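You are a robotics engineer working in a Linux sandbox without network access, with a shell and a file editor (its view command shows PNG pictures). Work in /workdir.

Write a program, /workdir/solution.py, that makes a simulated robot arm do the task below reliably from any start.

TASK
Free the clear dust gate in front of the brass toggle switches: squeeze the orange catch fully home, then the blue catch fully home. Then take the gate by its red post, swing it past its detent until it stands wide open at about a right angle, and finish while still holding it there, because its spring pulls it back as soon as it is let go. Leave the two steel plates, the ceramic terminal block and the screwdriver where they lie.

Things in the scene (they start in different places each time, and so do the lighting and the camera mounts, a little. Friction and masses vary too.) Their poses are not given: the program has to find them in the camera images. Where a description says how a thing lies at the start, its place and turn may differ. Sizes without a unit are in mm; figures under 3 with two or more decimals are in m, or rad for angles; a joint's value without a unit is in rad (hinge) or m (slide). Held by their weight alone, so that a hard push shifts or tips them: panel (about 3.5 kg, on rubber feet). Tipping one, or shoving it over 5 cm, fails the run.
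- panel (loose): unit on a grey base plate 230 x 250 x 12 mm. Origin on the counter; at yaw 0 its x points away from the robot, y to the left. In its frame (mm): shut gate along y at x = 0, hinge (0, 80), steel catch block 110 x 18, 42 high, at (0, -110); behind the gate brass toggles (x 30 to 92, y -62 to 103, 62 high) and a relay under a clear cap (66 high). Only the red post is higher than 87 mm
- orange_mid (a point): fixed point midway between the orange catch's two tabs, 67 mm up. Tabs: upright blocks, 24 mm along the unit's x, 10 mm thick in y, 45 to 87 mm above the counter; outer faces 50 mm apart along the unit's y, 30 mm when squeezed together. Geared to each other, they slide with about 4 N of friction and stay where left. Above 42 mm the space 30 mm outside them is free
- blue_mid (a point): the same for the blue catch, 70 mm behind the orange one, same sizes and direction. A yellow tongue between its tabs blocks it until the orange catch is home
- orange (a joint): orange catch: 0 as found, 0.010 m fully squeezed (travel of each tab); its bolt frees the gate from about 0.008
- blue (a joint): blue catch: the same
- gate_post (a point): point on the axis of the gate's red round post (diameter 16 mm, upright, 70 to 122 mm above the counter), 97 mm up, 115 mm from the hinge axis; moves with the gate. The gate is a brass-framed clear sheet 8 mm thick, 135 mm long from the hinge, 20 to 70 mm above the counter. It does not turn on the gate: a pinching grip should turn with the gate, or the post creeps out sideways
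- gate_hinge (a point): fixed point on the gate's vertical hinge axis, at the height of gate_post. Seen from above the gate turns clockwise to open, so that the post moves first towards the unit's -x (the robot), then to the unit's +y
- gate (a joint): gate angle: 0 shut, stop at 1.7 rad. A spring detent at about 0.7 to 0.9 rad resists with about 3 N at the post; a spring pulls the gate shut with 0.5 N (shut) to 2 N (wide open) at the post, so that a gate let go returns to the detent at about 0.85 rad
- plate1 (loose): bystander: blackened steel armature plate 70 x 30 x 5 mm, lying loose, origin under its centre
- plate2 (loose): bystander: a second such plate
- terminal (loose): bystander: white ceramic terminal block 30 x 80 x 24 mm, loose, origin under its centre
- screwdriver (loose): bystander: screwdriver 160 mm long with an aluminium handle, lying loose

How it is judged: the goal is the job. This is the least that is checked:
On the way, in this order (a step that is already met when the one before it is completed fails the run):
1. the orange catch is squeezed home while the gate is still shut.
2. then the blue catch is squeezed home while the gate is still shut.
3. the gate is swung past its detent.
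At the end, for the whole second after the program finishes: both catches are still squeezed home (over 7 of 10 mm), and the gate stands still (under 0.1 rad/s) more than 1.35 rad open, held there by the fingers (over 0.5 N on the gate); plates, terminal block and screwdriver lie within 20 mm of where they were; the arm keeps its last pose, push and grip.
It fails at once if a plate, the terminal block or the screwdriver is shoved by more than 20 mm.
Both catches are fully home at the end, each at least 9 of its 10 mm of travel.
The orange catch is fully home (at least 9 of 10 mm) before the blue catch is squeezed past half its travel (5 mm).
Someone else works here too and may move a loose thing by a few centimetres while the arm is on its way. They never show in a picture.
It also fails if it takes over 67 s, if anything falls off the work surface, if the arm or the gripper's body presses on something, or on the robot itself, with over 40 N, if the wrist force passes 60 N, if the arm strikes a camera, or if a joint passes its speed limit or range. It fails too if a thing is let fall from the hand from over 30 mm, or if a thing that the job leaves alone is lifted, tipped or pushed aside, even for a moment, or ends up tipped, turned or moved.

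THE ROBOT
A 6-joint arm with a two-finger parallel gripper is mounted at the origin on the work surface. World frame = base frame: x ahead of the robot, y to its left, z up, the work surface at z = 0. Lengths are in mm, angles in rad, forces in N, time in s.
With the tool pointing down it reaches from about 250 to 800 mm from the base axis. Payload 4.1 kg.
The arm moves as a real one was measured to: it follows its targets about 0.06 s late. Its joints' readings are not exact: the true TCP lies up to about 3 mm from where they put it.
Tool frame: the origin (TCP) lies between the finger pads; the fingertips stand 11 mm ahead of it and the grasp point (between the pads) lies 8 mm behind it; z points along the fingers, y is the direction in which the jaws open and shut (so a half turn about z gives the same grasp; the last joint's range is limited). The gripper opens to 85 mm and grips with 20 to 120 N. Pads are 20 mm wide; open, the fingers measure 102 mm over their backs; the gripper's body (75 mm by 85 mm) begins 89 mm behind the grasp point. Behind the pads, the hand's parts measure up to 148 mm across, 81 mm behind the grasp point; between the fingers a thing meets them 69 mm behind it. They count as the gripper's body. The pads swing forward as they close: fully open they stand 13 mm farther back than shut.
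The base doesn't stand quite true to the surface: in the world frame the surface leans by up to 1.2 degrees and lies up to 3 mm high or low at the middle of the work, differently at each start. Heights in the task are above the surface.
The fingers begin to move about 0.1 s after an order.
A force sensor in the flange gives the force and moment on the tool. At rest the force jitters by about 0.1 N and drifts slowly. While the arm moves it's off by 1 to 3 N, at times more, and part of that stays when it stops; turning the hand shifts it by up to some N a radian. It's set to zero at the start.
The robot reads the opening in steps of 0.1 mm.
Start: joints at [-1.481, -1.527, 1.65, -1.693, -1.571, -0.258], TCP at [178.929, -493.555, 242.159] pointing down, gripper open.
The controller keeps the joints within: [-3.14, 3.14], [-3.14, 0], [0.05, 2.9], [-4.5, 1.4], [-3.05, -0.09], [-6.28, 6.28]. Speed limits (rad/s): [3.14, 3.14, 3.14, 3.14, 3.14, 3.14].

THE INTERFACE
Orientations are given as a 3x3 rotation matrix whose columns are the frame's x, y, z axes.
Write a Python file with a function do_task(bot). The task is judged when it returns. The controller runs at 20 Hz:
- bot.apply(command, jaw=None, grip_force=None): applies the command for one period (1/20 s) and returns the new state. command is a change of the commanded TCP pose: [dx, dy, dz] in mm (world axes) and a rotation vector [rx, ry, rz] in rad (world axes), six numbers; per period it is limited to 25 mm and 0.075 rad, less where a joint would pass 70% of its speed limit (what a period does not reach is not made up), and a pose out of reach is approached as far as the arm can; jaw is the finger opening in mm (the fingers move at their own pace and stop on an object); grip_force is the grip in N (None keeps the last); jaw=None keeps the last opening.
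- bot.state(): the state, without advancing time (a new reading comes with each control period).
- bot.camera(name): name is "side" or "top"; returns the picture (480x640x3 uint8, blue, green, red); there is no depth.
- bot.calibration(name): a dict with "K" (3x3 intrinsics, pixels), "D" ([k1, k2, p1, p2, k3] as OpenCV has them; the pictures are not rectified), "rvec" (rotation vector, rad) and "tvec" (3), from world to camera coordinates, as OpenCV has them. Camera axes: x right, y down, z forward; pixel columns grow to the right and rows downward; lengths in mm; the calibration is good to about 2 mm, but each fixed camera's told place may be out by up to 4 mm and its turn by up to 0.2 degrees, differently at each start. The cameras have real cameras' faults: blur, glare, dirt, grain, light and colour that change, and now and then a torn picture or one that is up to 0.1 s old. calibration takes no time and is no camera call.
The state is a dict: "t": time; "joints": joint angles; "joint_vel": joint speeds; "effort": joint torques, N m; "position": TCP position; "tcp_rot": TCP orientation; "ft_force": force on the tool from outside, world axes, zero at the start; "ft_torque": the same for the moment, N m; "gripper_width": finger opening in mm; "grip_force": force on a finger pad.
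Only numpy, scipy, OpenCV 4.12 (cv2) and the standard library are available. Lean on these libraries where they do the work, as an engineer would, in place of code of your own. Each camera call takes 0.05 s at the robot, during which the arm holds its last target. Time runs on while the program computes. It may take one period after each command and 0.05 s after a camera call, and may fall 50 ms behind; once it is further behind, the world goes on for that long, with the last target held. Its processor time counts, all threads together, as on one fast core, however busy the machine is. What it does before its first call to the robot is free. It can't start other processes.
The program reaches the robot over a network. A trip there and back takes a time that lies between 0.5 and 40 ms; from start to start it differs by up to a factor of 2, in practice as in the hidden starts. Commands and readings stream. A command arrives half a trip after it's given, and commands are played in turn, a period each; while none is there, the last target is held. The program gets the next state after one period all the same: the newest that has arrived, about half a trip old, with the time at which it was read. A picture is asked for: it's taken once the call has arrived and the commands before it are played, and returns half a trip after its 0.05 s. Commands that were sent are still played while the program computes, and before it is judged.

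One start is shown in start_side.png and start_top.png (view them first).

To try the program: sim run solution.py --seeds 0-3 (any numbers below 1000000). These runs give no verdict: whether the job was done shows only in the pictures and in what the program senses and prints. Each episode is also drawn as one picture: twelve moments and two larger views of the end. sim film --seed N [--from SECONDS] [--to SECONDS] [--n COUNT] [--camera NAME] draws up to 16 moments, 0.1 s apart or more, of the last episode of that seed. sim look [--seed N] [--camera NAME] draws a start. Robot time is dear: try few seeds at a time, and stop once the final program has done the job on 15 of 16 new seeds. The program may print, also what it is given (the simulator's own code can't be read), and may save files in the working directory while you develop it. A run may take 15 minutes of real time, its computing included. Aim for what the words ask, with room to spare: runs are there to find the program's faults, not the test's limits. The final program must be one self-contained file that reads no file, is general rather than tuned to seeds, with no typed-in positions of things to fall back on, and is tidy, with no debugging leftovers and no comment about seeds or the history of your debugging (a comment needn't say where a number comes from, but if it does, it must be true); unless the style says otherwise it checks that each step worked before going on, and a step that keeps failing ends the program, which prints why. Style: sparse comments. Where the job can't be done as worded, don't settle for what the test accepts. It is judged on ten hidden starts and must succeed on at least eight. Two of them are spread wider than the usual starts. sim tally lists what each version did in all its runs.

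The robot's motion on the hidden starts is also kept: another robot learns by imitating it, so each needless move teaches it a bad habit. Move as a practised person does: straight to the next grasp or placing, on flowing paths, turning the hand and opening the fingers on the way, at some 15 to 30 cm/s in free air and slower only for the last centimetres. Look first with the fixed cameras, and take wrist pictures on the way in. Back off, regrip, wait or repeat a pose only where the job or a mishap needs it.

View /workdir/start_side.png

View /workdir/start_top.png

```bash
cd /workdir; ls -la; sim --help; sim run --help; sim look --help; nproc; python3 -V
```

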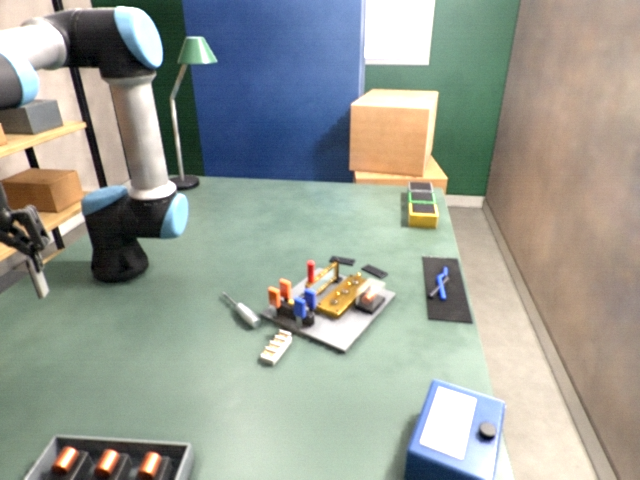

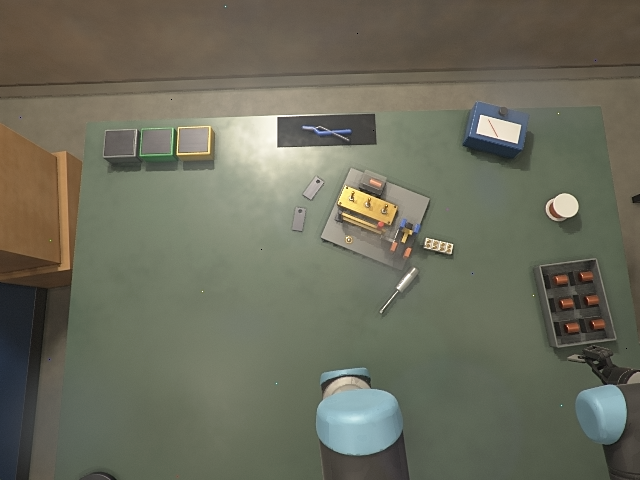

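```text
total 760
drwxr-xr-x  3 agent agent   4096 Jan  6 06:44 .
drwxr-xr-x 23 root  root    4096 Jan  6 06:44 ..
drwxr-xr-x  2 agent agent   4096 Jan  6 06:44 pics
-rw-r--r--  1 agent agent 413524 Jan  1  1970 start_side.png
-rw-r--r--  1 agent agent 350979 Jan  1  1970 start_top.png
usage: sim [-h] {run,look,film,tally} ...

positional arguments:
  {run,look,film,tally}

options:
  -h, --help            show this help message and exit
usage: sim run [-h] [--seeds SEEDS] [--film] program

positional arguments:
  program

options:
  -h, --help     show this help message and exit
  --seeds SEEDS
  --film
usage: sim look [-h] [--seed SEED] [--camera CAMERA]

options:
  -h, --help       show this help message and exit
  --seed SEED
  --camera CAMERA
4
Python 3.13.15
```

```bash
cd /workdir; python3 -c "
import cv2,numpy as np
a=cv2.imread('start_side.png')[230:380,220:420];b=cv2.imread('start_top.png')[150:300,280:480]
cv2.imwrite('z.png',np.vstack([cv2.resize(x,None,fx=5,fy=5,interpolation=cv2.INTER_CUBIC) for x in (a,b)]))"; sim film --help; sim look --seed 1; sim look --seed 1 --camera top; ls pics; sim tally
```

View /workdir/z.png

```text
usage: sim film [-h] [--seed SEED] [--from START] [--to STOP] [--n N]
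                [--camera CAMERA]

options:
  -h, --help       show this help message and exit
  --seed SEED
  --from START
  --to STOP
  --n N
  --camera CAMERA
picture: /workdir/pics/look_1.png
picture: /workdir/pics/look_2.png
look_1.png
look_2.png
no runs yet
```

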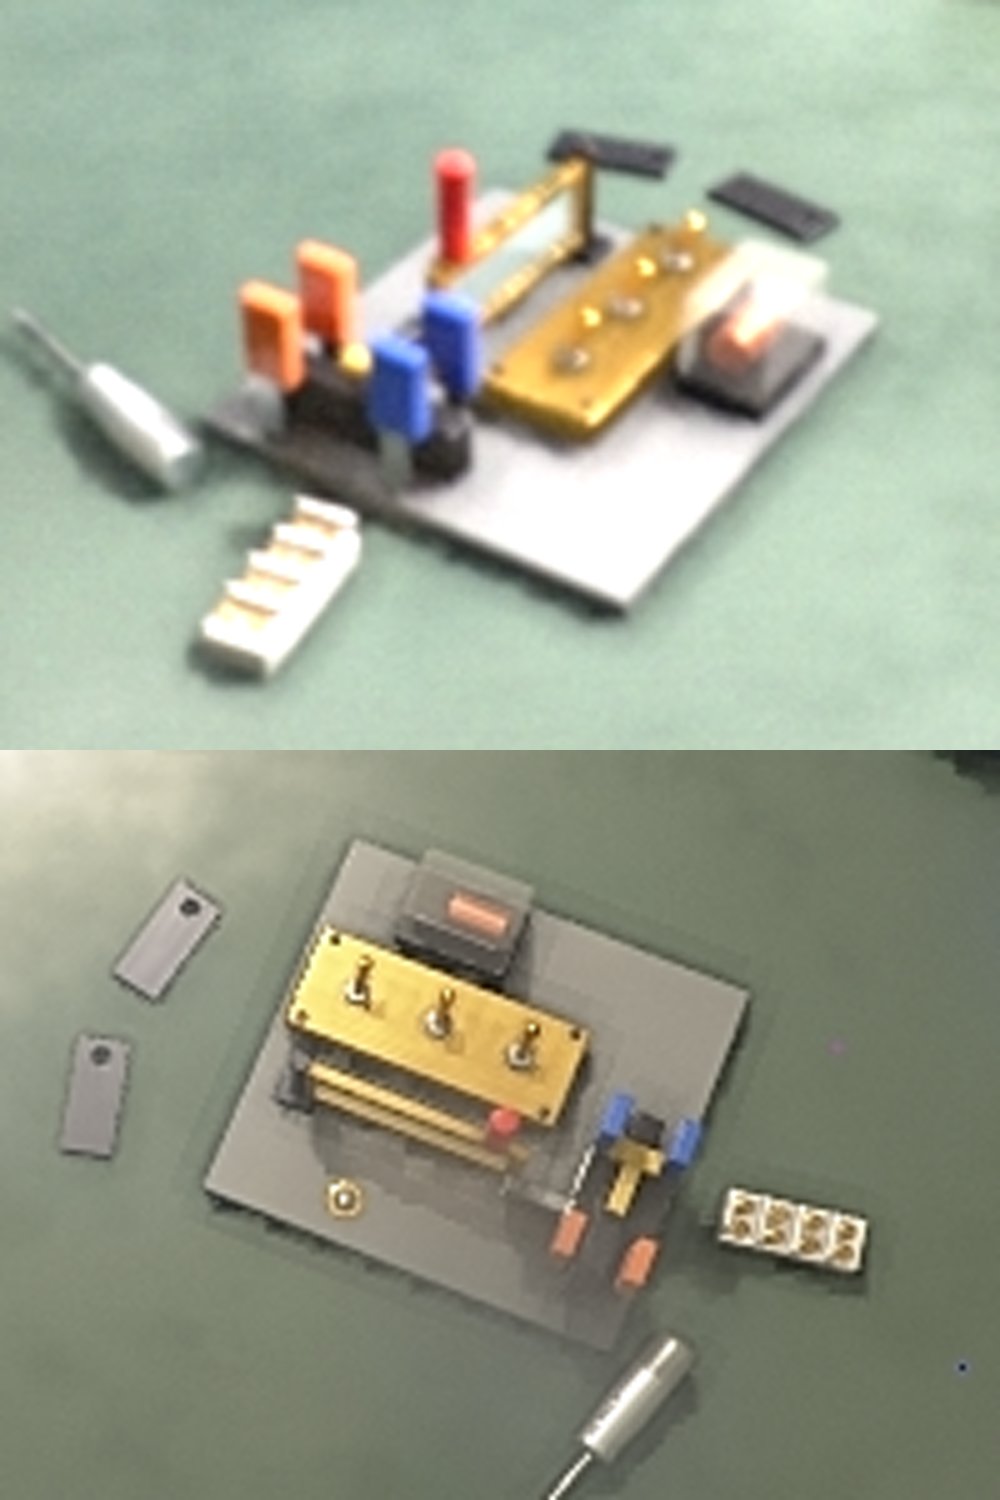

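```bash
cd /workdir; mkdir -p data; cat > probe.py <<'E'
import numpy as np, pickle, os, time
def do_task(bot):
    d={'state':bot.state()}
    for n in ('side','top'):
        d[n]=[bot.camera(n) for _ in range(2)]; d['cal_'+n]=bot.calibration(n)
    f='data/p_%d.pkl'%(time.time()*1000)
    pickle.dump(d,open(f,'wb')); print(f, os.getcwd(), bot.state()['t'])
    print({k:d[k] for k in('cal_side','cal_top','state')})
E
time sim run probe.py --seeds 0-1; ls data pics
```

View /workdir/pics/look_1.png

```text
seed 0: ran (1.58 s)
  peaks (forces smoothed over 0.04 s; joint_speed as a share of its limit): {'wrist_N': 0.02, 'joint_speed': 0.0}
  printed:
    data/p_1799217934802.pkl /workdir 0.275
    {'cal_side': {'K': array([[430.63,   0.  , 314.25],
           [  0.  , 430.56, 244.6 ],
           [  0.  ,   0.  ,   1.  ]]), 'D': array([-0.04981,  0.05189, -0.00034,  0.00079, -0.01515]), 'rvec': array([ 2.0342696 ,  0.22350942, -0.11975723]), 'tvec': array([-537.01052827,   41.01796466, 1237.93024275])}, 'cal_top': {'K': array([[431.4       ,   0.        , 329.14666667],
           [  0.        , 430.93333333, 240.1       ],
           [  0.        ,   0.        ,   1.        ]]), 'D': array([-5.457e-02,  6.415e-02,  2.800e-04, -1.000e-05, -2.073e-02]), 'rvec': array([ 2.10926485, -2.12357235,  0.19523974]), 'tvec': array([  45.81405197,  541.83988818, 1124.24383361])}, 'state': {'t': 0.0, 'joints': array([-1.4811  , -1.527108,  1.649616, -1.6932  , -1.5708  , -0.25812 ]), 'joint_vel': array([ 0.00026678, -0.00052256, -0.00161834,  0.00034871, -0.00190907,
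            0.0003896 ]), 'effort': array([-1.80404994e-01, -2.44877861e+01, -2.29979855e+01, -2.53522199e+00,
            6.03850782e-04,  3.13958771e-03]), 'position': array([ 178.92840031, -493.54902857,  242.15493854]), 'tcp_rot': array([[ 3.40845708e-01, -9.40119249e-01, -1.30036262e-05],
           [-9.40119244e-01, -3.40845708e-01,  1.03578368e-04],
           [-1.01808247e-04, -2.30792828e-05, -9.99999995e-01]]), 'ft_force': array([0., 0., 0.]), 'ft_torque': array([-3.25480348e-05, -4.57961248e-04,  2.77025522e-04]), 'grip_force': 0.0, 'gripper_width': 85.38600000000001}}
seed 1: ran (1.57 s)
  peaks (forces smoothed over 0.04 s; joint_speed as a share of its limit): {'wrist_N': 0.02, 'joint_speed': 0.0}
  printed:
    data/p_1799217930752.pkl /workdir 0.2583
    {'cal_side': {'K': array([[430.63,   0.  , 314.25],
           [  0.  , 430.56, 244.6 ],
           [  0.  ,   0.  ,   1.  ]]), 'D': array([-0.04981,  0.05189, -0.00034,  0.00079, -0.01515]), 'rvec': array([ 2.06258529,  0.17710769, -0.16258437]), 'tvec': array([-534.54756236,   69.88881493, 1236.87348715])}, 'cal_top': {'K': array([[431.4       ,   0.        , 329.14666667],
           [  0.        , 430.93333333, 240.1       ],
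           [  0.        ,   0.        ,   1.        ]]), 'D': array([-5.457e-02,  6.415e-02,  2.800e-04, -1.000e-05, -2.073e-02]), 'rvec': array([ 2.07810451, -2.16849975,  0.19400033]), 'tvec': array([  78.40773879,  539.25168313, 1151.26808076])}, 'state': {'t': 0.0, 'joints': array([-1.4811  , -1.527096,  1.649604, -1.6932  , -1.5708  , -0.258096]), 'joint_vel': array([-0.0002688 ,  0.0001133 , -0.00044698, -0.0005855 ,  0.0005442 ,
            0.00090086]), 'effort': array([ 4.27562074e-01, -2.49328932e+01, -2.29466968e+01, -2.51561993e+00,
            3.84582348e-02,  7.35980105e-03]), 'position': array([ 178.92885672, -493.55410322,  242.15471577]), 'tcp_rot': array([[ 3.40823145e-01, -9.40127429e-01, -1.30036262e-05],
           [-9.40127424e-01, -3.40823145e-01,  1.03578368e-04],
           [-1.01808801e-04, -2.30768394e-05, -9.99999995e-01]]), 'ft_force': array([0., 0., 0.]), 'ft_torque': array([0.00530803, 0.00353848, 0.00200012]), 'grip_force': 0.0, 'gripper_width': 85.38600000000001}}
2 run
data:
p_1799217930752.pkl
p_1799217934802.pkl

pics:
look_1.png
look_2.png

real	0m14.878s
user	0m0.069s
sys	0m0.008s
```

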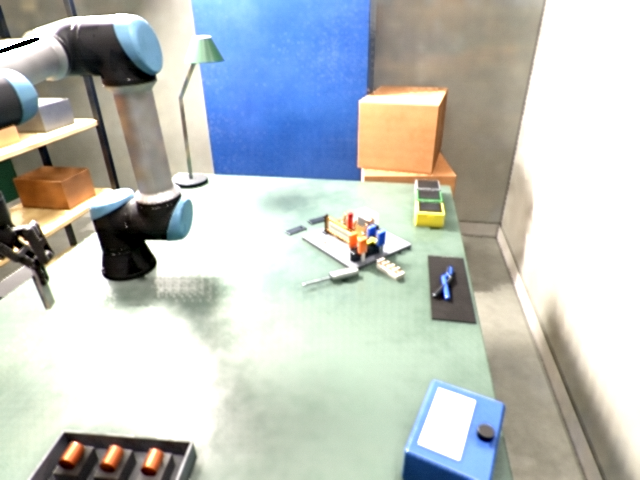

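```bash
cd /workdir; sed -i '$d' probe.py; sim run probe.py --seeds 2-17 | grep -E "seed|data"; cat > mont.py <<'E'
import pickle,glob,cv2,numpy as np
fs=sorted(glob.glob('data/p_*.pkl'))
for n,(y0,y1,x0,x1) in (('top',(110,330,180,500)),('side',(190,410,170,490))):
    T=[]
    for i,f in enumerate(fs):
        d=pickle.load(open(f,'rb')); im=cv2.resize(d[n][0][y0:y1,x0:x1],None,fx=1.5,fy=1.5,interpolation=cv2.INTER_CUBIC)
        cv2.putText(im,str(i),(5,20),0,.7,(0,0,255),2);T.append(im)
    while len(T)%4:T.append(T[0]*0)
    cv2.imwrite('m_%s.png'%n,np.vstack([np.hstack(T[i:i+4]) for i in range(0,len(T),4)]))
E
python3 mont.py
```

View /workdir/m_top.png

View /workdir/m_side.png

```text
seed 2: ran (1.57 s)
    data/p_1799217958427.pkl /workdir 0.2667
seed 3: ran (1.59 s)
    data/p_1799217959933.pkl /workdir 0.2833
seed 4: ran (1.57 s)
    data/p_1799217959679.pkl /workdir 0.2583
seed 5: ran (1.57 s)
    data/p_1799217960079.pkl /workdir 0.2667
seed 6: ran (1.6 s)
    data/p_1799217969364.pkl /workdir 0.2917
seed 7: ran (1.57 s)
    data/p_1799217972127.pkl /workdir 0.2583
seed 8: ran (1.62 s)
    data/p_1799217972027.pkl /workdir 0.3
seed 9: ran (1.61 s)
    data/p_1799217971338.pkl /workdir 0.3
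seed 10: ran (1.61 s)
    data/p_1799217979995.pkl /workdir 0.3
seed 11: ran (1.62 s)
    data/p_1799217982816.pkl /workdir 0.3083
seed 12: ran (1.59 s)
    data/p_1799217983095.pkl /workdir 0.2833
seed 13: ran (1.58 s)
    data/p_1799217983976.pkl /workdir 0.275
seed 14: ran (1.6 s)
    data/p_1799217990798.pkl /workdir 0.2917
seed 15: ran (1.61 s)
    data/p_1799217993094.pkl /workdir 0.3
seed 16: ran (1.56 s)
    data/p_1799217992991.pkl /workdir 0.25
seed 17: ran (1.57 s)
    data/p_1799217995482.pkl /workdir 0.2667
```

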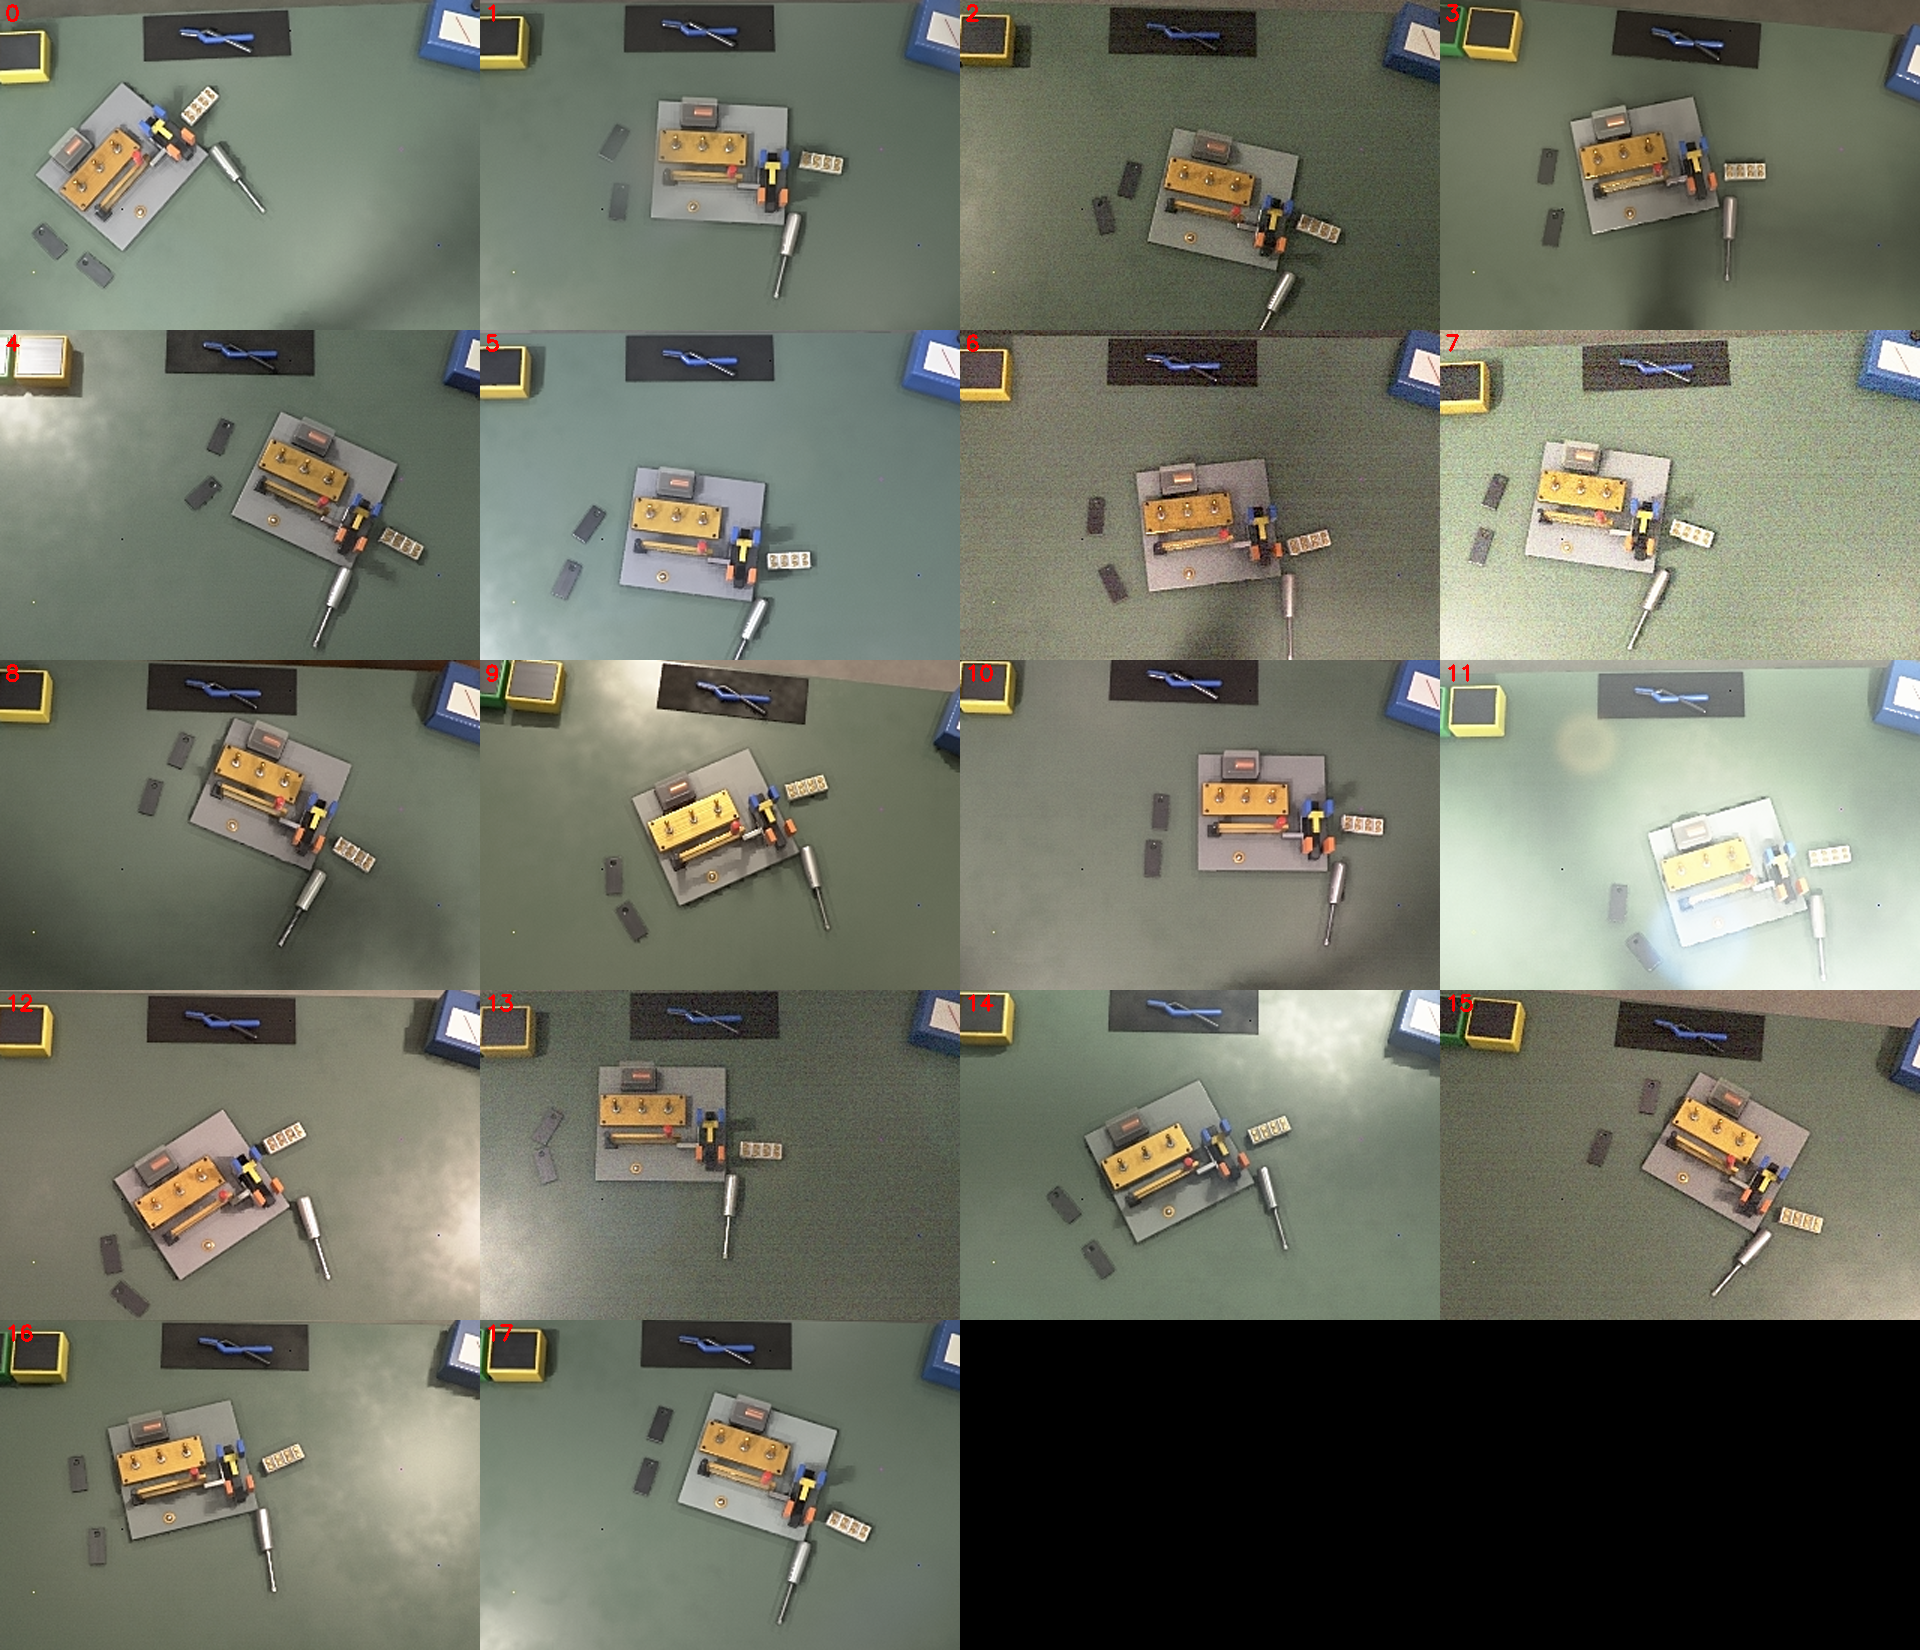

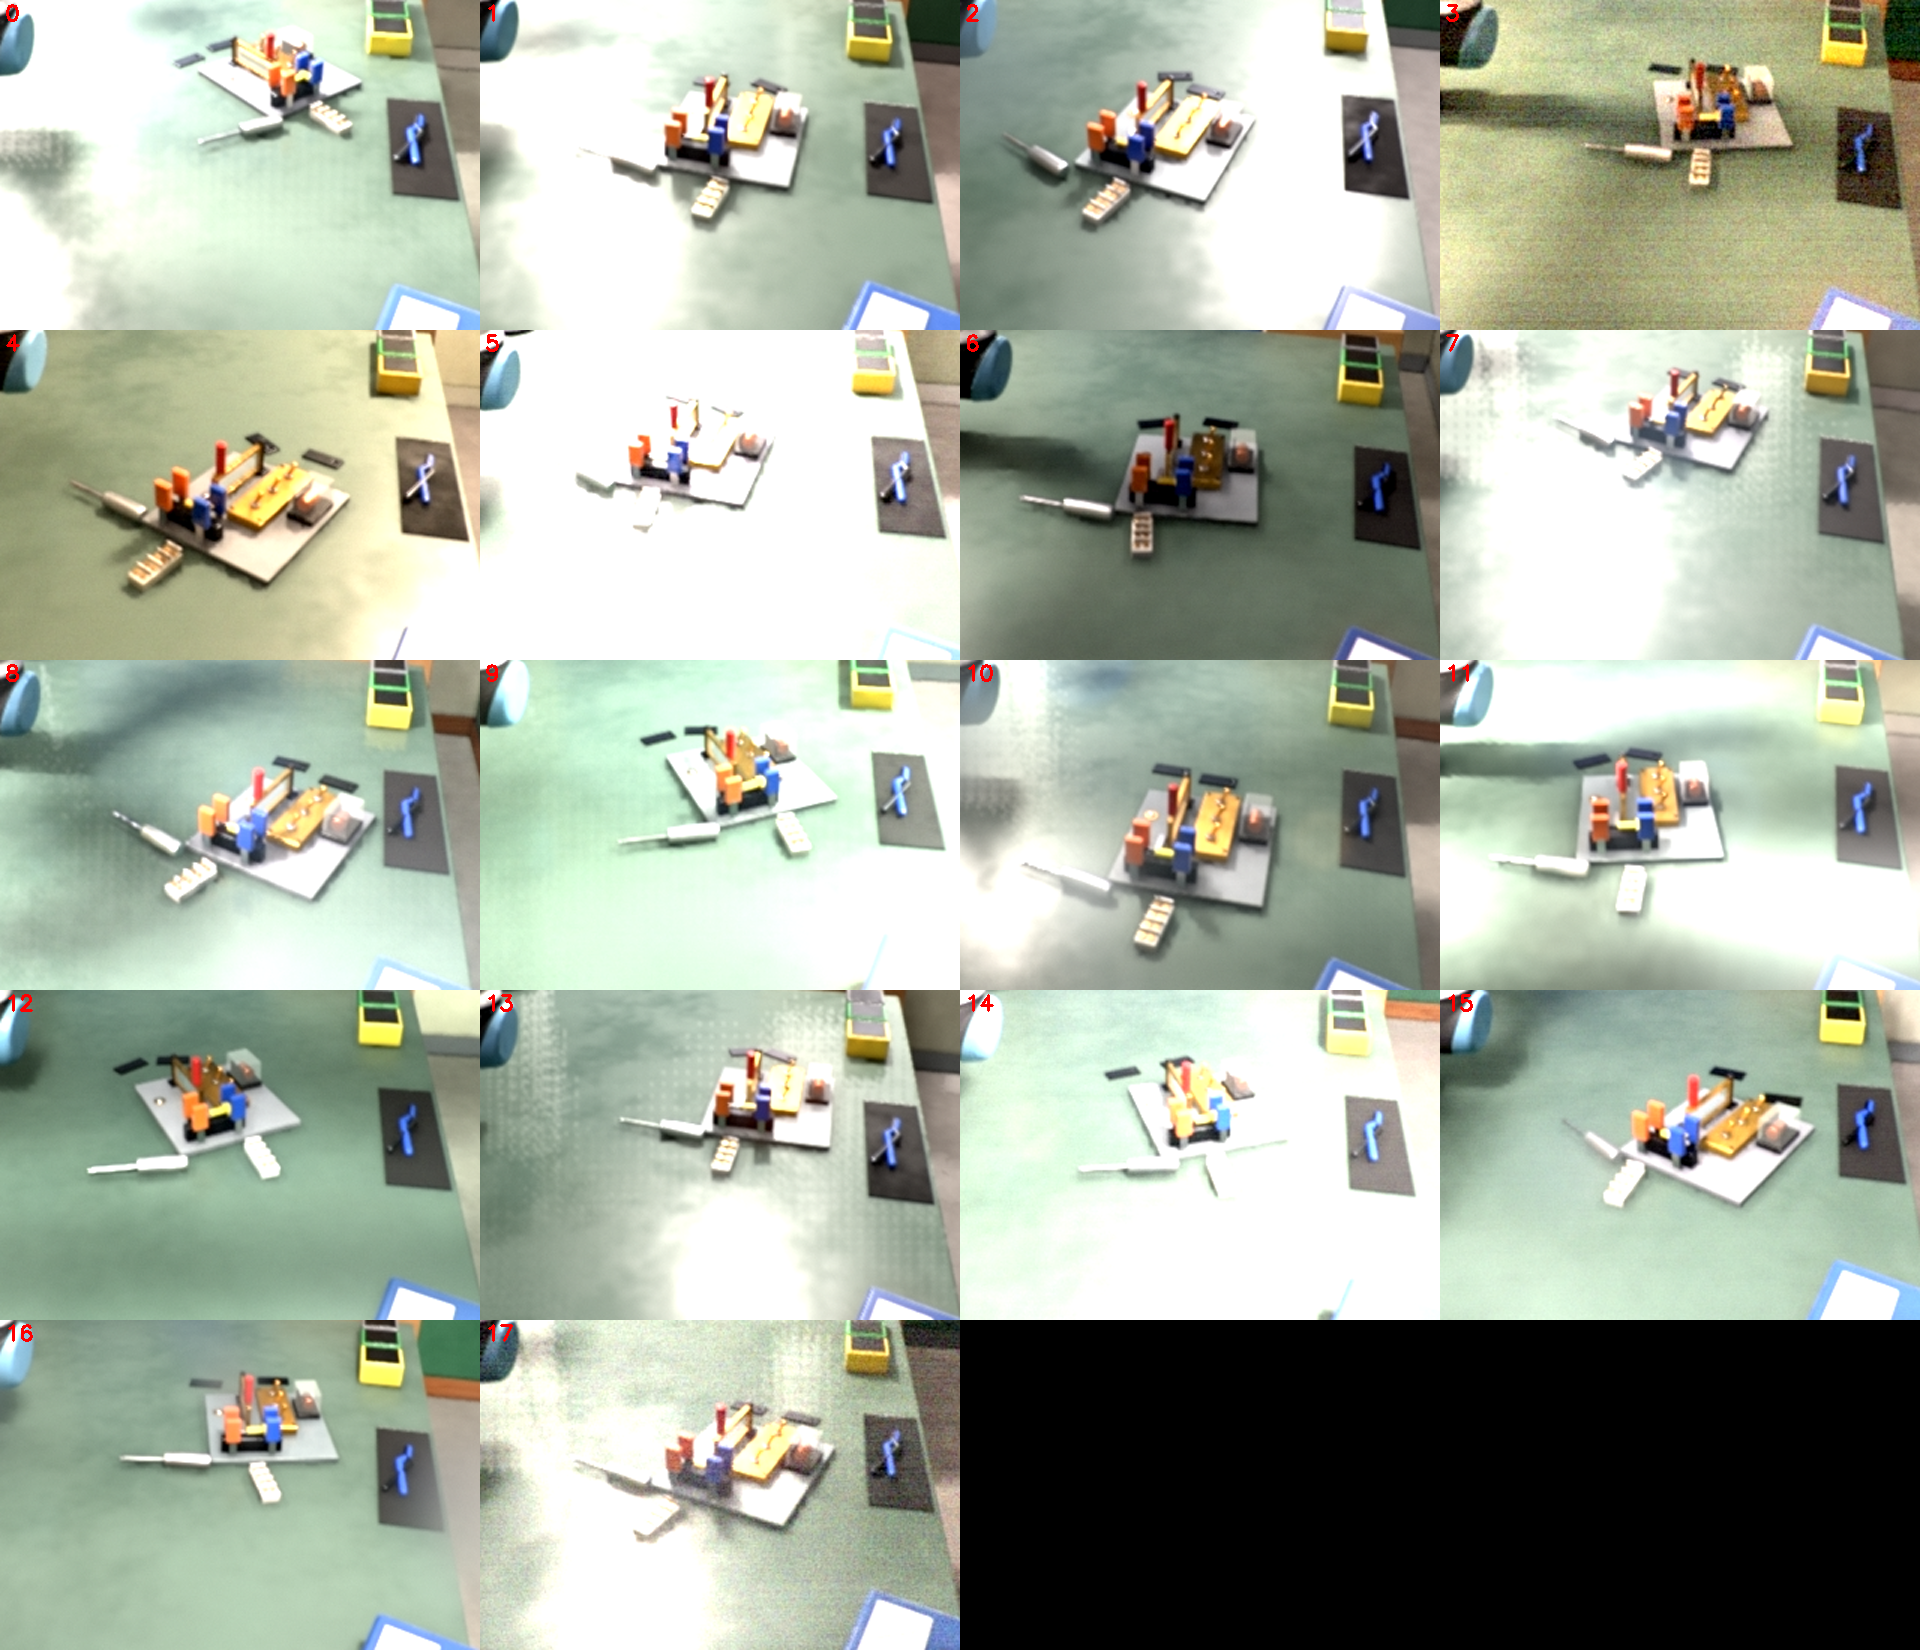

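```bash
cd /workdir; cat > vis.py <<'E'
import cv2, numpy as np
from scipy.optimize import least_squares
from scipy.spatial.transform import Rotation

def rot_z(a):
    c, s = np.cos(a), np.sin(a)
    return np.array([[c, -s, 0], [s, c, 0], [0, 0, 1.0]])

def to_world(pose, pts):
    return np.asarray(pts, float) @ rot_z(pose[3]).T + pose[:3]

class Camera:
    def __init__(self, cal):
        self.K, self.D, self.rvec, self.tvec = (np.asarray(cal[k], float) for k in ("K", "D", "rvec", "tvec"))
        self.R = cv2.Rodrigues(self.rvec)[0]
        self.centre = -self.R.T @ self.tvec
    def project(self, pts):
        return cv2.projectPoints(np.asarray(pts, float).reshape(-1, 3), self.rvec, self.tvec, self.K, self.D)[0][:, 0]

def chroma(img):
    b, g, r = cv2.split(img.astype(np.float32))
    return cv2.merge([r - g, g - b])

SPOTS = [("warm", 80, [(-35, -130), (-35, -90)]), ("warm", 115, [(0, -35)]), ("blue", 80, [(35, -130), (35, -90)]), ("brass",25,[(61,-40),(61,20),(61,80)])]
def coarse(cams, imgs, step=4):
    xs, ys = np.arange(100, 1000, step), np.arange(-600, 600, step)
    gx, gy = np.meshgrid(xs, ys, indexing='ij')
    maps=[0]*len(SPOTS)
    for cam,img in zip(cams,imgs):
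        c = chroma(img)
        c = cv2.GaussianBlur(c,(0,0),1.5)-cv2.blur(c,(41,41))
        rg, gb = c[...,0], c[...,1]
        cue = dict(warm=rg-0.3*np.maximum(gb-rg,0), blue=-gb-0.5*np.maximum(rg,0), brass=0.5*(gb-0.5*np.maximum(rg-gb,0)))
        for i,(k,z,_) in enumerate(SPOTS):
            sub=(slice(None,None,5),)*2
            uv=cam.project(np.dstack([gx,gy,gx*0+z])).reshape(*gx.shape,2).astype(np.float32)
            maps[i]=maps[i]+cv2.remap(np.tanh(cue[k]/25),uv,None,cv2.INTER_LINEAR)
    m=150//step; best=[]
    for yaw in np.radians(np.arange(-180,180,4)):
        s=0
        for mp,(k,z,pts) in zip(maps,SPOTS):
            for dx,dy in np.rint(np.array(pts)@rot_z(yaw)[:2,:2].T/step).astype(int):
                s=s+mp[m+dx:len(xs)-m+dx,m+dy:len(ys)-m+dy]*(0.6 if k=='brass' else 1)
        i,j=np.unravel_index(s.argmax(),s.shape)
        best.append((s[i,j],xs[m+i],ys[m+j],yaw))
    best=np.array(best); b=best[best[:,0].argmax()]
    far=np.abs((best[:,3]-b[3]+np.pi)%(2*np.pi)-np.pi)>.5
    return np.array([b[1],b[2],0,b[3]]),b[0],best[far,0].max()
E
cat > t1.py <<'E'
from vis import *
import pickle,glob
P=[];T=[]
for i,f in enumerate(sorted(glob.glob('data/p_*.pkl'))):
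    d=pickle.load(open(f,'rb')); cams=[Camera(d['cal_'+n]) for n in('top','side')]; ims=[d[n][0] for n in('top','side')]
    if i==0: print([c.centre for c in cams])
    p,s,s2=coarse(cams,ims); P.append(p)
    print(i,p[:2],np.degrees(p[3]).round(),round(s,1),round(s2,1), [ (q[0][:2],np.degrees(q[0][3]).round(),q[1].round(1),q[2].round(1)) for q in [coarse([c],[m]) for c,m in zip(cams,ims)]])
    if i in(1,4,5,10,12,17):
        gx,gy=np.meshgrid(np.arange(160,-140,-.5),np.arange(160,-160,-.5),indexing='ij')
        uv=cams[0].project(to_world(p,np.dstack([gx,gy,gx*0+25]))).reshape(*gx.shape,2).astype('f4')
        im=cv2.remap(ims[0],uv,None,cv2.INTER_CUBIC)
        for v in range(-150,151,50):
            cv2.line(im,((160-v)*2,0),((160-v)*2,600),(255,255,255));cv2.line(im,(0,(160-v)*2),(640,(160-v)*2),(255,255,255))
        T.append(im)
np.save('P.npy',P);cv2.imwrite('z.png',np.vstack([np.hstack(T[:3]),np.hstack(T[3:])]))
E
python3 t1.py | sed 's/np.float64//g;s/array//g'
```

View /workdir/z.png

```text
[([ 321.83749033,   57.43806994, 1231.04826997]), ([ 754.98565987, -925.55067437,  627.5620835 ])]
0 [580. 216.] 52.0 8.8 5.5 [(([572., 224.]), (52.0), (6.0), (3.5)), (([596., 192.]), (44.0), (6.4), (4.2))]
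1 [584.  24.] -8.0 11.8 5.5 [(([588.,  24.]), (-8.0), (5.8), (3.2)), (([576.,   8.]), (0.0), (6.5), (3.6))]
2 [508. -12.] -12.0 11.5 6.1 [(([504., -12.]), (-8.0), (5.5), (3.4)), (([508., -32.]), (-8.0), (6.3), (3.6))]
3 [584. 116.] 12.0 11.2 5.9 [(([580., 112.]), (12.0), (5.6), (3.4)), (([596.,  76.]), (8.0), (5.7), (4.4))]
4 [564. -68.] -20.0 11.8 5.4 [(([564., -68.]), (-20.0), (5.6), (3.2)), (([580., -84.]), (-24.0), (6.4), (4.2))]
5 [496.  80.] -12.0 10.3 6.8 [(([500.,  84.]), (-12.0), (5.9), (3.5)), (([508.,  52.]), (-12.0), (5.4), (3.8))]
6 [524.   8.] 4.0 11.5 5.6 [(([508.,   4.]), (12.0), (5.5), (3.6)), (([524.,  12.]), (4.0), (6.0), (3.1))]
7 [556. 196.] -8.0 11.8 5.5 [(([556., 196.]), (-8.0), (5.6), (3.3)), (([564., 184.]), (-12.0), (6.4), (3.5))]
8 [656. -32.] -24.0 11.6 5.4 [(([632., -20.]), (-16.0), (5.8), (3.3)), (([644., -60.]), (-16.0), (6.3), (3.9))]
9 [552.  36.] 40.0 10.9 6.3 [(([560.,  40.]), (36.0), (6.1), (3.0)), (([568.,  24.]), (28.0), (6.2), (4.1))]
10 [588. -96.] -4.0 12.4 5.9 [(([588., -96.]), (-4.0), (6.1), (3.6)), (([568., -92.]), (8.0), (6.4), (4.0))]
11 [480. -44.] 12.0 10.8 5.0 [(([480., -44.]), (12.0), (4.3), (3.1)), (([484., -48.]), (12.0), (6.5), (3.9))]
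12 [488.  72.] 36.0 10.5 6.2 [(([500.,  84.]), (28.0), (5.8), (3.6)), (([488.,  52.]), (32.0), (6.1), (4.8))]
13 [624. 152.] 0.0 11.7 5.4 [(([616., 152.]), (4.0), (5.7), (3.5)), (([624., 136.]), (0.0), (6.4), (3.5))]
14 [544.  76.] 20.0 7.2 5.2 [(([524.,  64.]), (32.0), (5.7), (3.4)), (([532.,  28.]), (28.0), (4.6), (3.8))]
15 [604. -16.] -20.0 12.1 5.8 [(([604., -16.]), (-20.0), (5.9), (3.0)), (([604., -40.]), (-16.0), (6.5), (4.3))]
16 [600. 156.] 8.0 12.0 6.4 [(([596., 156.]), (8.0), (5.9), (3.4)), (([600., 148.]), (8.0), (6.3), (4.4))]
17 [612. -12.] -20.0 11.3 6.1 [(([588.,   0.]), (-12.0), (5.9), (3.8)), (([600., -28.]), (-12.0), (6.1), (3.9))]
```

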